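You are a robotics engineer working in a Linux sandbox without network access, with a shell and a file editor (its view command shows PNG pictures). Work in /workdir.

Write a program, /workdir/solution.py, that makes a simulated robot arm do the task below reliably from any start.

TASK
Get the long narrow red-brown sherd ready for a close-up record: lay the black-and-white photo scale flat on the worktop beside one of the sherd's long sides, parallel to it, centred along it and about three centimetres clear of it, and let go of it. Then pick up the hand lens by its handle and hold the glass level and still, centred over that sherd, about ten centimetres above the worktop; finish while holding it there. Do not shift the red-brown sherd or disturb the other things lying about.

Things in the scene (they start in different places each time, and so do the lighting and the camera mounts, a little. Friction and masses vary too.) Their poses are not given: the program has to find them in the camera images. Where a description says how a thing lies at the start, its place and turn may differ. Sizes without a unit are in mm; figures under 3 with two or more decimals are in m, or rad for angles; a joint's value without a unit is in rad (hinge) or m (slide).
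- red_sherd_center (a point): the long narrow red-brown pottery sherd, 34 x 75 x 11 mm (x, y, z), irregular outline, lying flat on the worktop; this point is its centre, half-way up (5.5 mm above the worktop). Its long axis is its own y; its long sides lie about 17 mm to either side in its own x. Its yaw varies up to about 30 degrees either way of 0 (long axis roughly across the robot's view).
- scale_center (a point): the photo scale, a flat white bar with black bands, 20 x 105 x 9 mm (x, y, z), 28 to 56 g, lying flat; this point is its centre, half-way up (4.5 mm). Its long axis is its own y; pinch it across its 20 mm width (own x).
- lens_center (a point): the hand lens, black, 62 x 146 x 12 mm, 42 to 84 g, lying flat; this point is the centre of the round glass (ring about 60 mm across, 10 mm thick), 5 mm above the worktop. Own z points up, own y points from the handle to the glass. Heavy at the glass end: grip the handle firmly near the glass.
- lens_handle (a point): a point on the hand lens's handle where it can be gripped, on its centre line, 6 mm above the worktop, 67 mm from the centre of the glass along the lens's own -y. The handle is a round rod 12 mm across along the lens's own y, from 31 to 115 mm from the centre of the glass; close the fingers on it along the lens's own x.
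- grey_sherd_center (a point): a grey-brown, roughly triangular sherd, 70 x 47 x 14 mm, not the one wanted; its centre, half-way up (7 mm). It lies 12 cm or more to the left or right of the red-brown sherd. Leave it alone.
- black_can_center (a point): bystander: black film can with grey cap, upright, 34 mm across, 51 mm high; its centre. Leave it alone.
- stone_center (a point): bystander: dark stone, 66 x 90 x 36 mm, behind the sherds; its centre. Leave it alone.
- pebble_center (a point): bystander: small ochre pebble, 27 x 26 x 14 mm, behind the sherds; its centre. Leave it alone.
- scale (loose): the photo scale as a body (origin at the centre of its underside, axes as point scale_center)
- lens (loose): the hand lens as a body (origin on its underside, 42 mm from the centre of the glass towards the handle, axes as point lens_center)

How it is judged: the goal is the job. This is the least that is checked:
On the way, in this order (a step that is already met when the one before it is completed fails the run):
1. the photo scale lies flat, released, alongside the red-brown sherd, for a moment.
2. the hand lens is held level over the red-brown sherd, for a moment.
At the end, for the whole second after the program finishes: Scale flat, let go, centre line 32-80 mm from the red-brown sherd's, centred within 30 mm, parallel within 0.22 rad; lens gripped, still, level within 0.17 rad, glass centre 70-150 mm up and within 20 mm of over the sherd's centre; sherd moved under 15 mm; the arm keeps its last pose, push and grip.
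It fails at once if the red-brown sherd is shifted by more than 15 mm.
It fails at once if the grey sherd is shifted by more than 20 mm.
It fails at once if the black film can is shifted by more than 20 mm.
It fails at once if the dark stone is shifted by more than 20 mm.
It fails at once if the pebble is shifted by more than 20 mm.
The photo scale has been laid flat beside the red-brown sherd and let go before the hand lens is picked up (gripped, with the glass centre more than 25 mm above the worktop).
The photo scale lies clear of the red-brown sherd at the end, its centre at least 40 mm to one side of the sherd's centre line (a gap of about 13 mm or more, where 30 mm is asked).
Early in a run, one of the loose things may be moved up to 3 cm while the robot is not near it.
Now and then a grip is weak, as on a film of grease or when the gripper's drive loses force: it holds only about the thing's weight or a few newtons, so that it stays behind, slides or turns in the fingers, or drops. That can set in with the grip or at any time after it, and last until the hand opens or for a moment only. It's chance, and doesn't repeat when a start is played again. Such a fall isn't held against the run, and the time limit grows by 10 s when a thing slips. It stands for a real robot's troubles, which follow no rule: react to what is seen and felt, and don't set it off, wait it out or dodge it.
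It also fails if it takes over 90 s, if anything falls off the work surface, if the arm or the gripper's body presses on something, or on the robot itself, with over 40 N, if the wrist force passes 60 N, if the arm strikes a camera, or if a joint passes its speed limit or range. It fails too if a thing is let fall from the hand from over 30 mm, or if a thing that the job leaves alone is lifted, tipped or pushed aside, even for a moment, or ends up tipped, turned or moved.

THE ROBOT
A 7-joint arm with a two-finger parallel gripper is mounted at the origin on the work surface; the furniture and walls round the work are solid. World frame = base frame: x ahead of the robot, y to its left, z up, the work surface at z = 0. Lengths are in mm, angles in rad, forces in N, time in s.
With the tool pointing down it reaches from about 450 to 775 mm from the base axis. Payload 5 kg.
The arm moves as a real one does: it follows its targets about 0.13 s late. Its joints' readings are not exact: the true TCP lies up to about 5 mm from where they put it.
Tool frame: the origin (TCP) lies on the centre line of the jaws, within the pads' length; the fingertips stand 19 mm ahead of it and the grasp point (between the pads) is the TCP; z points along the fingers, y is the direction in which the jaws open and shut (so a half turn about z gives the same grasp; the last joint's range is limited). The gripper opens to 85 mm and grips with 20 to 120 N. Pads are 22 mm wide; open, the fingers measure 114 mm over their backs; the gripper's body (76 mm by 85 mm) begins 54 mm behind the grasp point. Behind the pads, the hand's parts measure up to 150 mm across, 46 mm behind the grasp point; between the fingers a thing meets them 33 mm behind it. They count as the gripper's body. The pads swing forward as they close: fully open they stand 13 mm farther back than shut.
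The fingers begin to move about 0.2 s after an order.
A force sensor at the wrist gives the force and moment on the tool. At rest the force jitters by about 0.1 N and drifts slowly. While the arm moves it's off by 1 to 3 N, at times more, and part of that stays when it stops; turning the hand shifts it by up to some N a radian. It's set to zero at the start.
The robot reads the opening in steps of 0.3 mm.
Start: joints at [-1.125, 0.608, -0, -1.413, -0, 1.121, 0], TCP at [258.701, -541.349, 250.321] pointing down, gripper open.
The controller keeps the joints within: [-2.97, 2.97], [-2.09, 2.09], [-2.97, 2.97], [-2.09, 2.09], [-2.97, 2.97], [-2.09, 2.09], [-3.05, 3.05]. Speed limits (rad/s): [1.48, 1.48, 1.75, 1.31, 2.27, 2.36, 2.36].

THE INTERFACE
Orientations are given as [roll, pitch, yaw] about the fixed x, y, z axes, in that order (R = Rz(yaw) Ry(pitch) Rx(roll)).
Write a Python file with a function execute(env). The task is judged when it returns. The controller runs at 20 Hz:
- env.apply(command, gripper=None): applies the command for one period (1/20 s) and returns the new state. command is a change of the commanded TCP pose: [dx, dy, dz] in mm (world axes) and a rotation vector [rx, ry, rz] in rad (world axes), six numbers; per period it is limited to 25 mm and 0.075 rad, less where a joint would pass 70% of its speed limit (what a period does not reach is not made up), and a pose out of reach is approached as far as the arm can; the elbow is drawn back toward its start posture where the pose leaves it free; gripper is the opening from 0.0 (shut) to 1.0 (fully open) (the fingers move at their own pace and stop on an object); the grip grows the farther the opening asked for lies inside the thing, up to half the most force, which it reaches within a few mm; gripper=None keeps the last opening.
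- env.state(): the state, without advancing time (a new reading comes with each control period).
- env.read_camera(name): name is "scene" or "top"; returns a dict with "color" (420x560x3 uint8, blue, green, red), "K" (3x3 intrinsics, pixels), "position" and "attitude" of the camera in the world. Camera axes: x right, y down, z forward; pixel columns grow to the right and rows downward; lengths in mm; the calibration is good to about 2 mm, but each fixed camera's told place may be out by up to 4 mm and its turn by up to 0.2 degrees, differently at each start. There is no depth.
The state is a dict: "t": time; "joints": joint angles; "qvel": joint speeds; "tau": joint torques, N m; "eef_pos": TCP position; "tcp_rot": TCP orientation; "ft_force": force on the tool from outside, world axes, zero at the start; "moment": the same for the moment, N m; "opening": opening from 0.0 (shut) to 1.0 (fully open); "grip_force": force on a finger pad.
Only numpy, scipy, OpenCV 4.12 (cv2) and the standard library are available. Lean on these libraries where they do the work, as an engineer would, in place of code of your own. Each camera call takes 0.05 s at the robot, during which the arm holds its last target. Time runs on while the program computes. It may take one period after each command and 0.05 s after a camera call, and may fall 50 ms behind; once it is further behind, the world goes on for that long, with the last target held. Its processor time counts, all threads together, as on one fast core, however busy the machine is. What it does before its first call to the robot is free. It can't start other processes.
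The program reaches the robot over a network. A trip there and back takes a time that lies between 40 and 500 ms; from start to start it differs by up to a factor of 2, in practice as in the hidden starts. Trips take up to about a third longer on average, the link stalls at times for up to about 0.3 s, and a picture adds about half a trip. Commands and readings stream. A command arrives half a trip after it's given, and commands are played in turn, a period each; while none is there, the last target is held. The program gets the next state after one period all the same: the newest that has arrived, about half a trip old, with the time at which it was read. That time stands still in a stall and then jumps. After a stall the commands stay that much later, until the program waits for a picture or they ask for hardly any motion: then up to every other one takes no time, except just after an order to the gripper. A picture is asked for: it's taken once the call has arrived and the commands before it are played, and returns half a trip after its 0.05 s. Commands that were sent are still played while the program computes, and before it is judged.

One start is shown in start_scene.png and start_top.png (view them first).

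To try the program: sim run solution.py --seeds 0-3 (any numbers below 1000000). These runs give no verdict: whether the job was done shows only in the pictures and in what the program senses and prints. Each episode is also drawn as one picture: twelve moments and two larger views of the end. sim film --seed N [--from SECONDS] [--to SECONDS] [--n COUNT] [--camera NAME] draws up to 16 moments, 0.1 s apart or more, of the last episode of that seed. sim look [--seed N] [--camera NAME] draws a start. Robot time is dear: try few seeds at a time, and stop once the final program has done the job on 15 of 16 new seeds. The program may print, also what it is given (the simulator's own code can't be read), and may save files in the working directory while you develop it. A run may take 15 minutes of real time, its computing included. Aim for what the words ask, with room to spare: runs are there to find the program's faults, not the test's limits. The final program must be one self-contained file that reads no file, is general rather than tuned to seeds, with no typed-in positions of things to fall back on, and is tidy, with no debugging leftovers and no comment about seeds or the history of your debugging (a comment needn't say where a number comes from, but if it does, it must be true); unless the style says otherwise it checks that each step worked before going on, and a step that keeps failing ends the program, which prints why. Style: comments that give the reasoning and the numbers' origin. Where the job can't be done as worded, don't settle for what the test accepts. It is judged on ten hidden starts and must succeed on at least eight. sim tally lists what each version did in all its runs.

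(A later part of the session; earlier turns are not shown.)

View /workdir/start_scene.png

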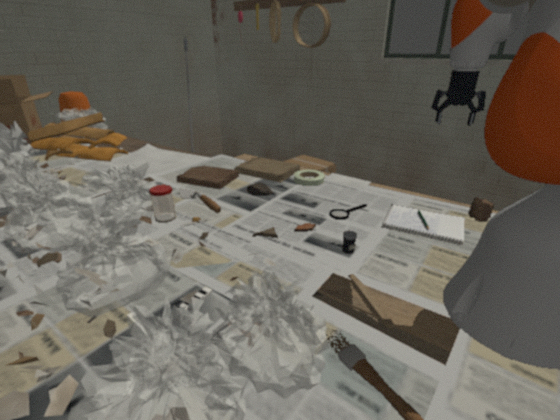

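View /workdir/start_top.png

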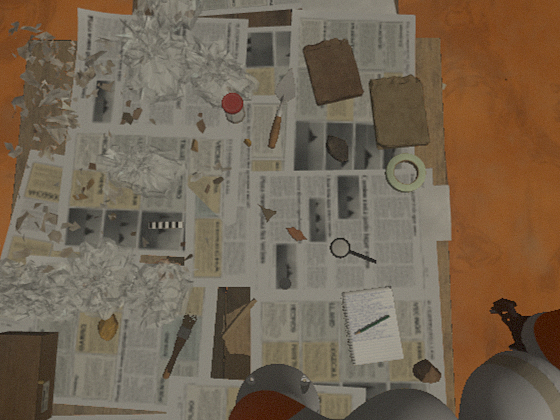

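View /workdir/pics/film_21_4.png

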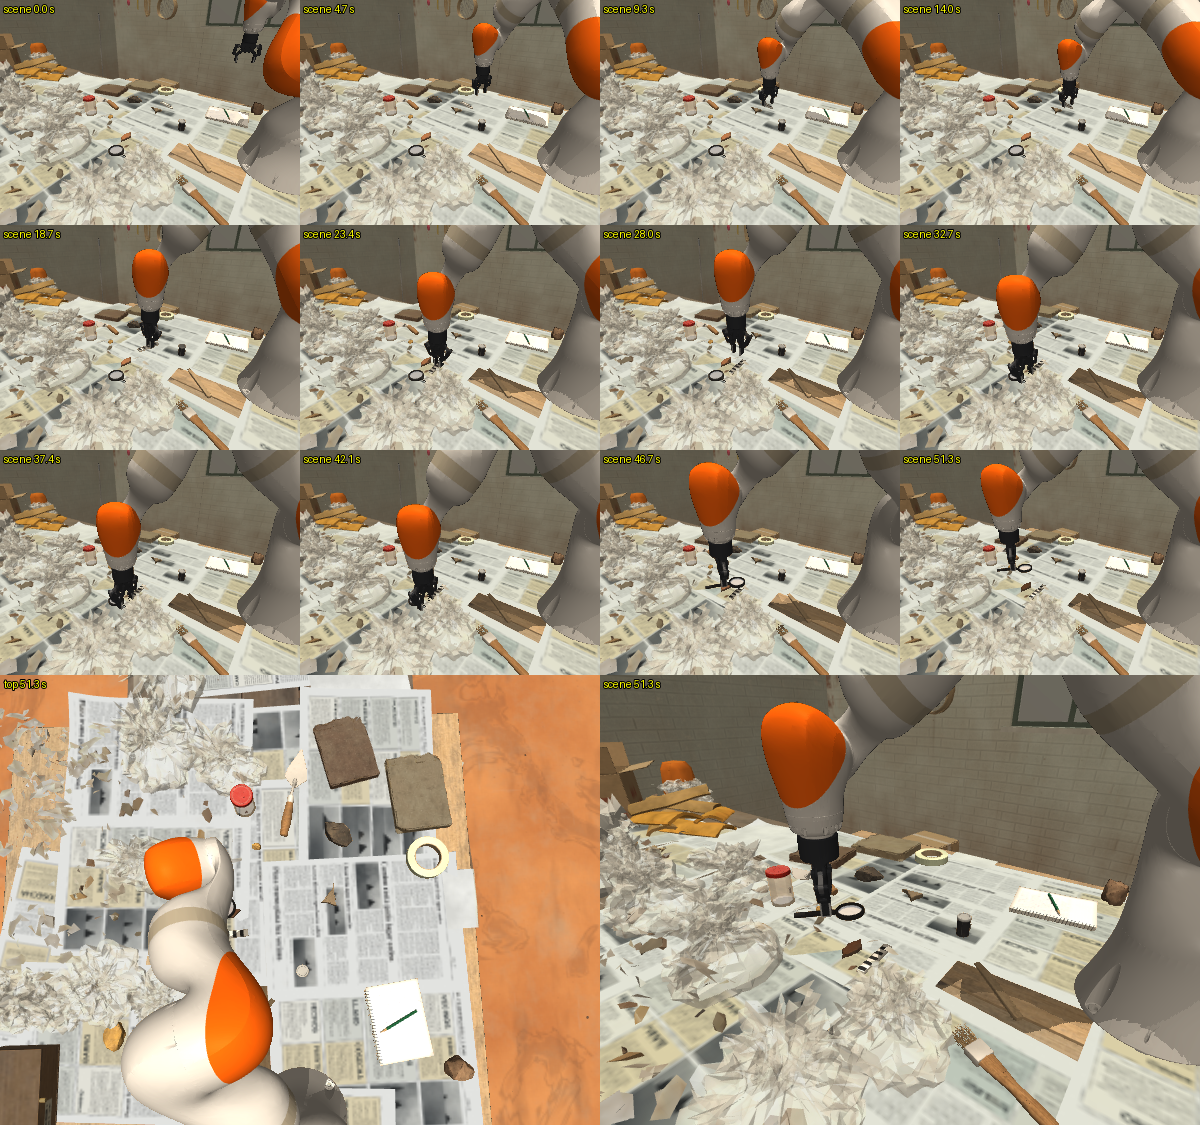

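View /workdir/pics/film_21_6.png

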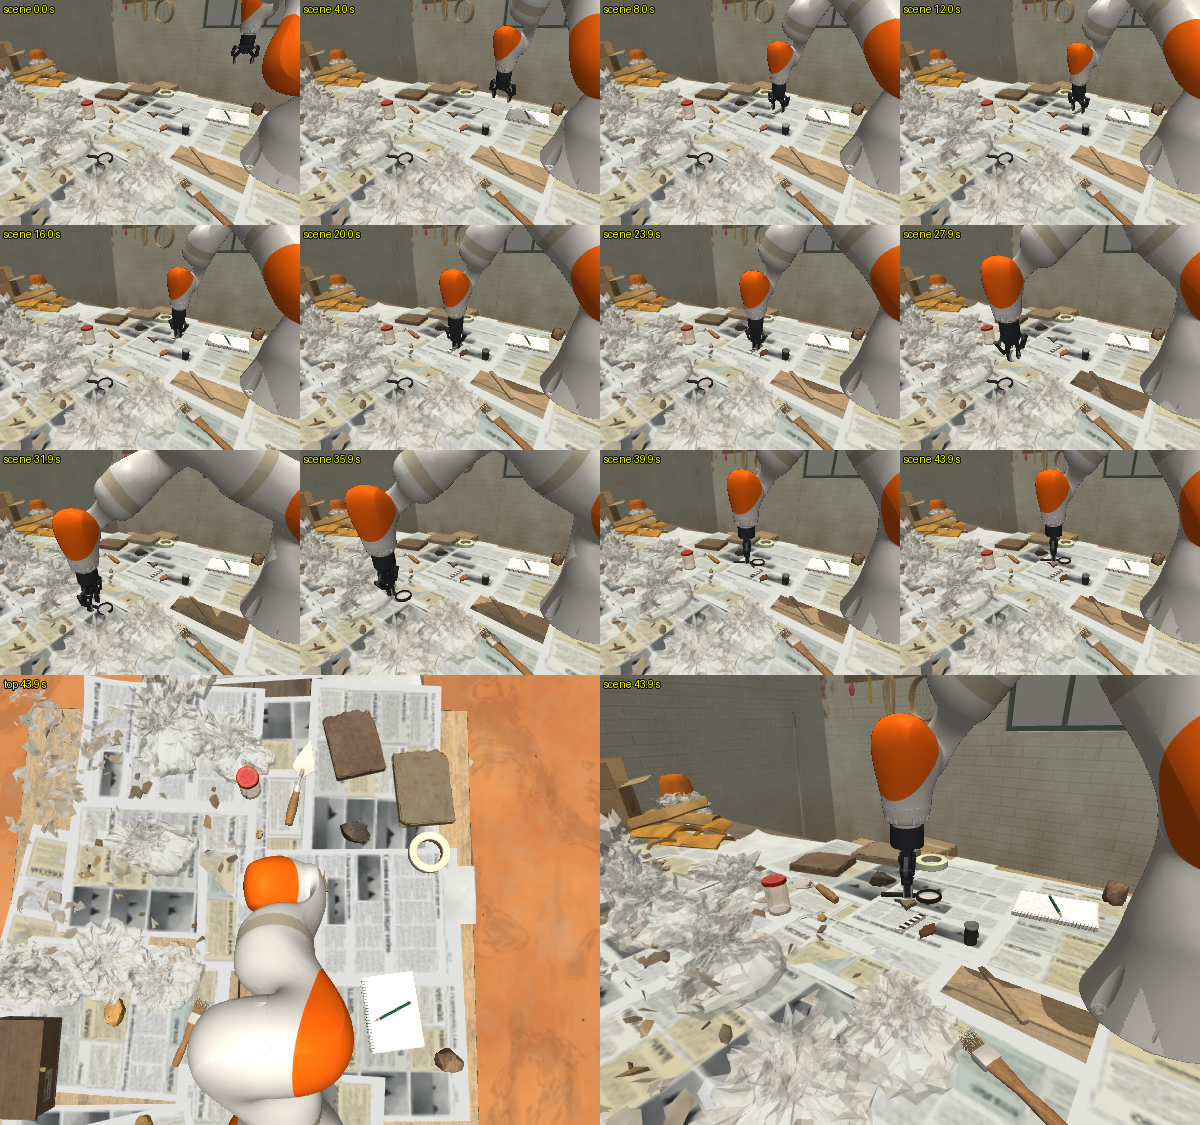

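```bash
cd /workdir; mkdir -p looks; time (for s in $(seq 100 259); do p=$(sim look --seed $s --camera top | sed 's/picture: //'); mv $p looks/t$s.png || break; done); ls looks | wc -l
cat > t4.py <<'E'
from lib import *
import pickle,glob,io,contextlib
ref=pickle.load(open('data/g3.pkl','rb'))['top'][0]; rv=View(ref)
sift=cv2.SIFT_create(); g=lambda i:cv2.resize(cv2.cvtColor(i,cv2.COLOR_BGR2GRAY),None,fx=1,fy=1)
k0,d0=sift.detectAndCompute(g(ref['color']),None)
p0=np.array([k.pt for k in k0]); ray=np.c_[p0,np.ones(len(p0))]@np.linalg.inv(rv.K).T@rv.axes.T; W=rv.eye-ray*(rv.eye[2]/ray[:,2:])
res=[]
for f in sorted(glob.glob('looks/t*.png')):
    im=cv2.imread(f); k,d=sift.detectAndCompute(g(im),None)
    m=[a for a,b in cv2.BFMatcher().knnMatch(d0,d,k=2) if a.distance<.75*b.distance]
    ok,r,t,inl=cv2.solvePnPRansac(W[[a.queryIdx for a in m]],np.array([k[a.trainIdx].pt for a in m]),rv.K,None,cv2.Rodrigues(rv.axes.T)[0],(-rv.axes.T@rv.eye)[:,None].copy(),True,reprojectionError=1.5)
    R=cv2.Rodrigues(r)[0].T; shot=dict(color=im,K=rv.K,position=(-R@t).ravel(),attitude=Rotation.from_matrix(R).as_euler('xyz'))
    res.append((f,shot))
pickle.dump(res,open('data/looks.pk','wb'))
E
python3 t4.py
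cat > t5.py <<'E'
from lib import *
import pickle
rows=[]
for f,shot in pickle.load(open('data/looks.pk','rb')):
    v=View(shot); b=find_lens(v,IN_REACH); a=find_scale(v,IN_REACH&(np.linalg.norm(GRID-b[1].xy,axis=-1)>31)); c=find_sherd(v,IN_REACH)
    if not c: print('no sherd',f); continue
    rows.append((f,v,a,b,c))
ang=np.sort([np.degrees(wrap(r[4][1].heading-np.pi/2,np.pi)) for r in rows]); print(ang.round(), ang.mean())
print('area',np.percentile([r[4][0] for r in rows],[0,5,50,95,100]))
xy=np.array([r[4][1].xy for r in rows]); print(xy.min(0),xy.max(0))
for j in (2,3):
    xy=np.array([r[j][1].xy for r in rows]); rr=np.hypot(*xy.T); print(xy.min(0),xy.max(0),rr.min(),rr.max())
out=[]
for j,shape in((2,[[-55,-13],[55,-13],[55,13],[-55,13]]),(3,np.vstack([circle(36,20)[10:],circle(36,20)[:10],[[-36,9],[-118,9],[-118,-9],[-36,-9]]]))):
    for r in sorted(rows,key=lambda r:r[j][0])[:16]:
        v=r[1]; s,p=r[j]; G=p.xy+lattice(np.arange(120,-120,-1),np.arange(120,-120,-1))
        im=np.clip(v.sample(v.colour,G,8)*190,0,255).astype('u1')
        cv2.polylines(im,[np.rint(120-(place(shape,*p)-p.xy)).astype(int)[:,::-1]],1,(0,255,0)); cv2.putText(im,'%s %.2f'%(r[0][7:10],s),(3,15),0,.6,(0,0,255),2); out.append(im)
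cv2.imwrite('m0.png',np.vstack([np.hstack(out[j:j+8]) for j in range(0,32,8)]))
E
python3 t5.py
```

View /workdir/m0.png

```text
160
[-55. -52. -51. -46. -44. -42. -39. -37. -37. -37. -36. -36. -34. -33.
 -33. -32. -32. -32. -32. -31. -31. -30. -29. -29. -28. -28. -28. -27.
 -27. -27. -26. -26. -25. -24. -24. -24. -23. -22. -22. -22. -22. -21.
 -21. -21. -20. -20. -19. -19. -19. -17. -17. -17. -16. -16. -15. -15.
 -15. -14. -13. -13. -13. -12. -11. -11. -10.  -9.  -9.  -8.  -8.  -8.
  -7.  -7.  -6.  -6.  -6.  -5.  -5.  -5.  -5.  -5.  -5.  -4.  -4.  -4.
  -3.  -3.  -1.  -1.  -1.  -1.   1.   1.   1.   1.   1.   2.   3.   3.
   3.   4.   5.   5.   5.   5.   6.   6.   6.   7.   7.   7.   7.   8.
   9.   9.   9.  10.  11.  11.  12.  12.  12.  13.  13.  15.  16.  16.
  16.  16.  17.  18.  18.  20.  21.  22.  22.  22.  23.  24.  25.  25.
  25.  26.  26.  27.  29.  30.  30.  30.  31.  32.  32.  33.  35.  35.
  36.  41.  43.  44.  53.  78.] -3.488731119215818
area [ 904.  1200.  1304.  1392.6 1844. ]
[ 413.09152542 -198.56830601] [809.2494577 195.89375  ]
[ 367.19401876 -423.73648069] [652.43975681 440.69772377] 452.1551541757555 700.612818542453
[ 230.53578682 -437.93863676] [667.50480884 465.4706755 ] 398.09412481305174 710.5482692091538

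real	5m17.077s
user	0m4.015s
sys	0m1.125s
```

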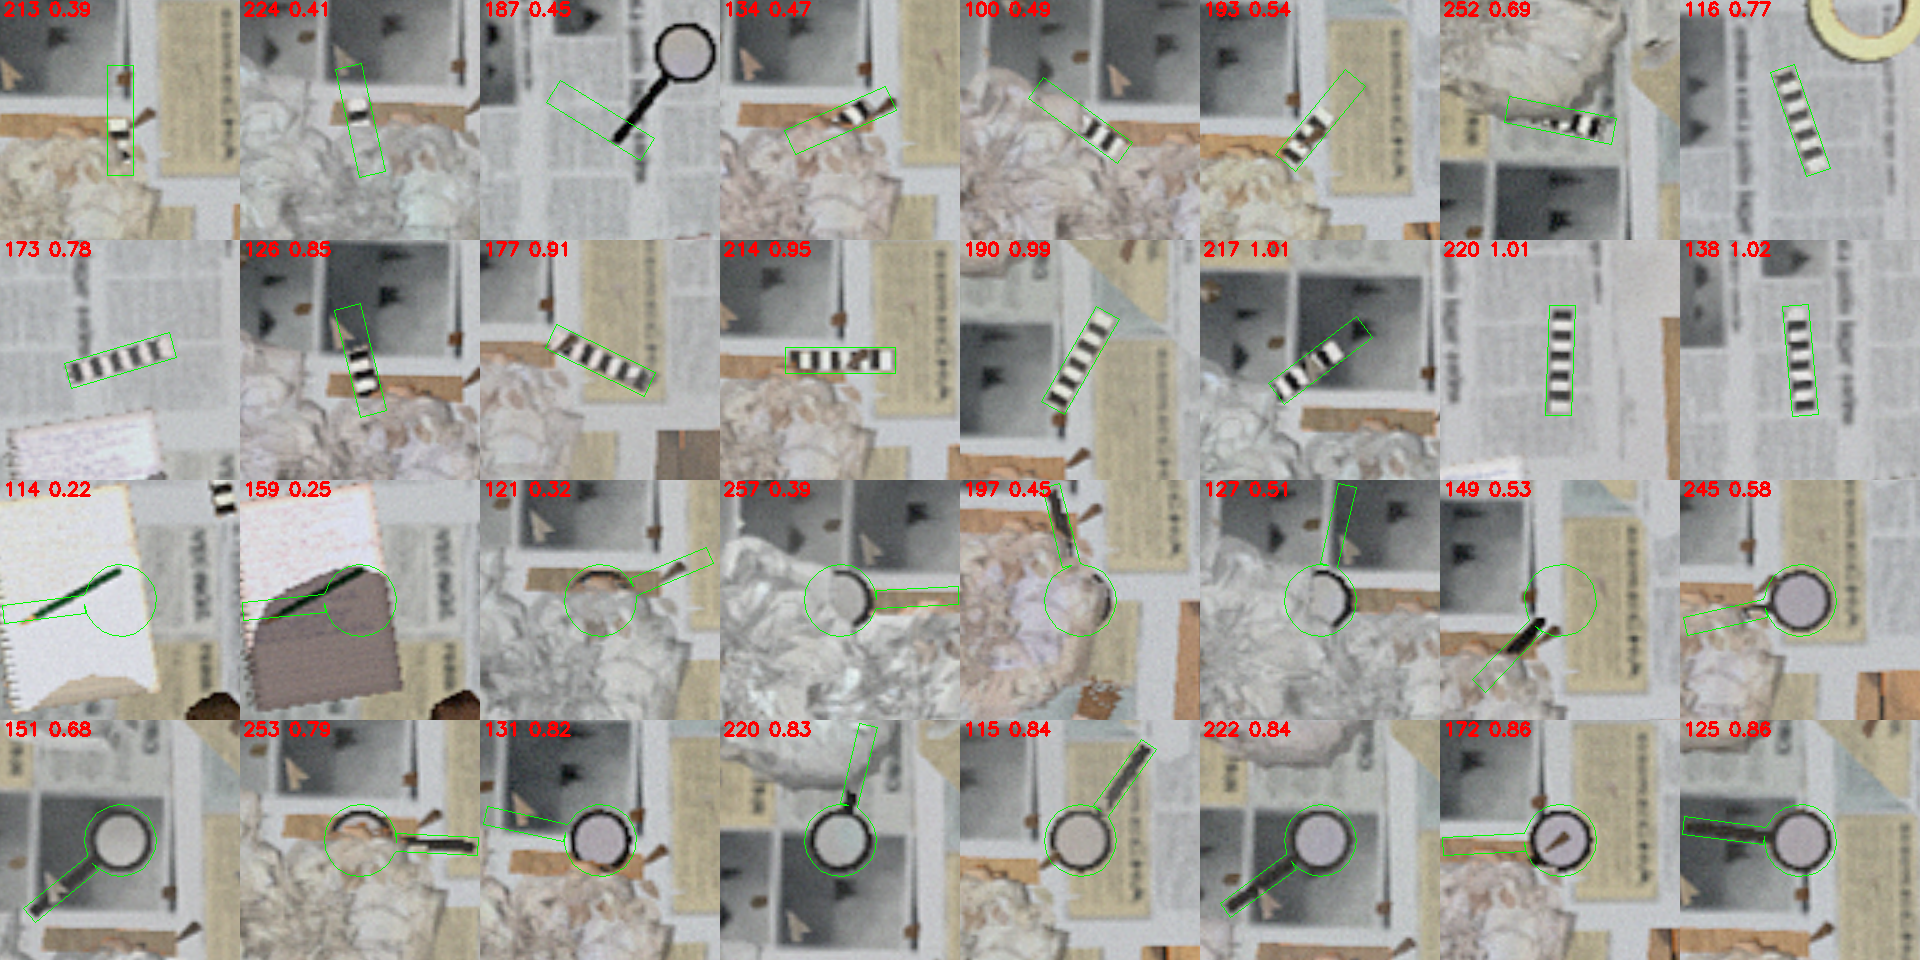

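```bash
cd /workdir; L="213 224 187 134 100 193 252 126 114 159 121 257 197 127 149 245 131 172"; for s in $L; do p=$(sim look --seed $s --camera scene | sed 's/picture: //'); mv $p looks/s$s.png; done
cat > t6.py <<'E'
from lib import *
import pickle,sys
D={f[7:10]:s for f,s in pickle.load(open('data/looks.pk','rb'))}
out=[]
for k in sys.argv[1:]:
    v=View(D[k]); G=lattice(np.arange(520,260,-.8),np.arange(490,230,-.8))[:320,:320]
    im=np.clip(v.sample(v.colour,G,8)*200,0,255).astype('u1'); cv2.putText(im,k,(3,15),0,.6,(0,0,255),2)
    sc=cv2.imread(f'looks/s{k}.png')[250:380,130:340]; sc=cv2.convertScaleAbs(cv2.resize(sc,(320,198)),alpha=150/sc.mean())
    out.append(np.vstack([im,sc]))
cv2.imwrite('m0.png',np.vstack([np.hstack(out[j:j+6]) for j in range(0,len(out),6)]))
for k,s in D.items():
    c=find_sherd(View(s),IN_REACH)
    if not 1100<c[0]<1500 or c[1].xy[0]>720: print(k,c)
E
python3 t6.py $L
```

View /workdir/m0.png

```text
151 (np.float64(960.0), Flat(xy=array([ 497.21666667, -118.925     ]), heading=np.float64(1.2933610201633754)))
190 (np.float64(1844.0), Flat(xy=array([809.2494577 ,  18.31236443]), heading=np.float64(2.924337722554528)))
198 (np.float64(1056.0), Flat(xy=array([677.88636364, 187.9469697 ]), heading=np.float64(1.5062687539539437)))
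199 (np.float64(904.0), Flat(xy=array([646.82300885, 195.16814159]), heading=np.float64(1.3705806961298308)))
```

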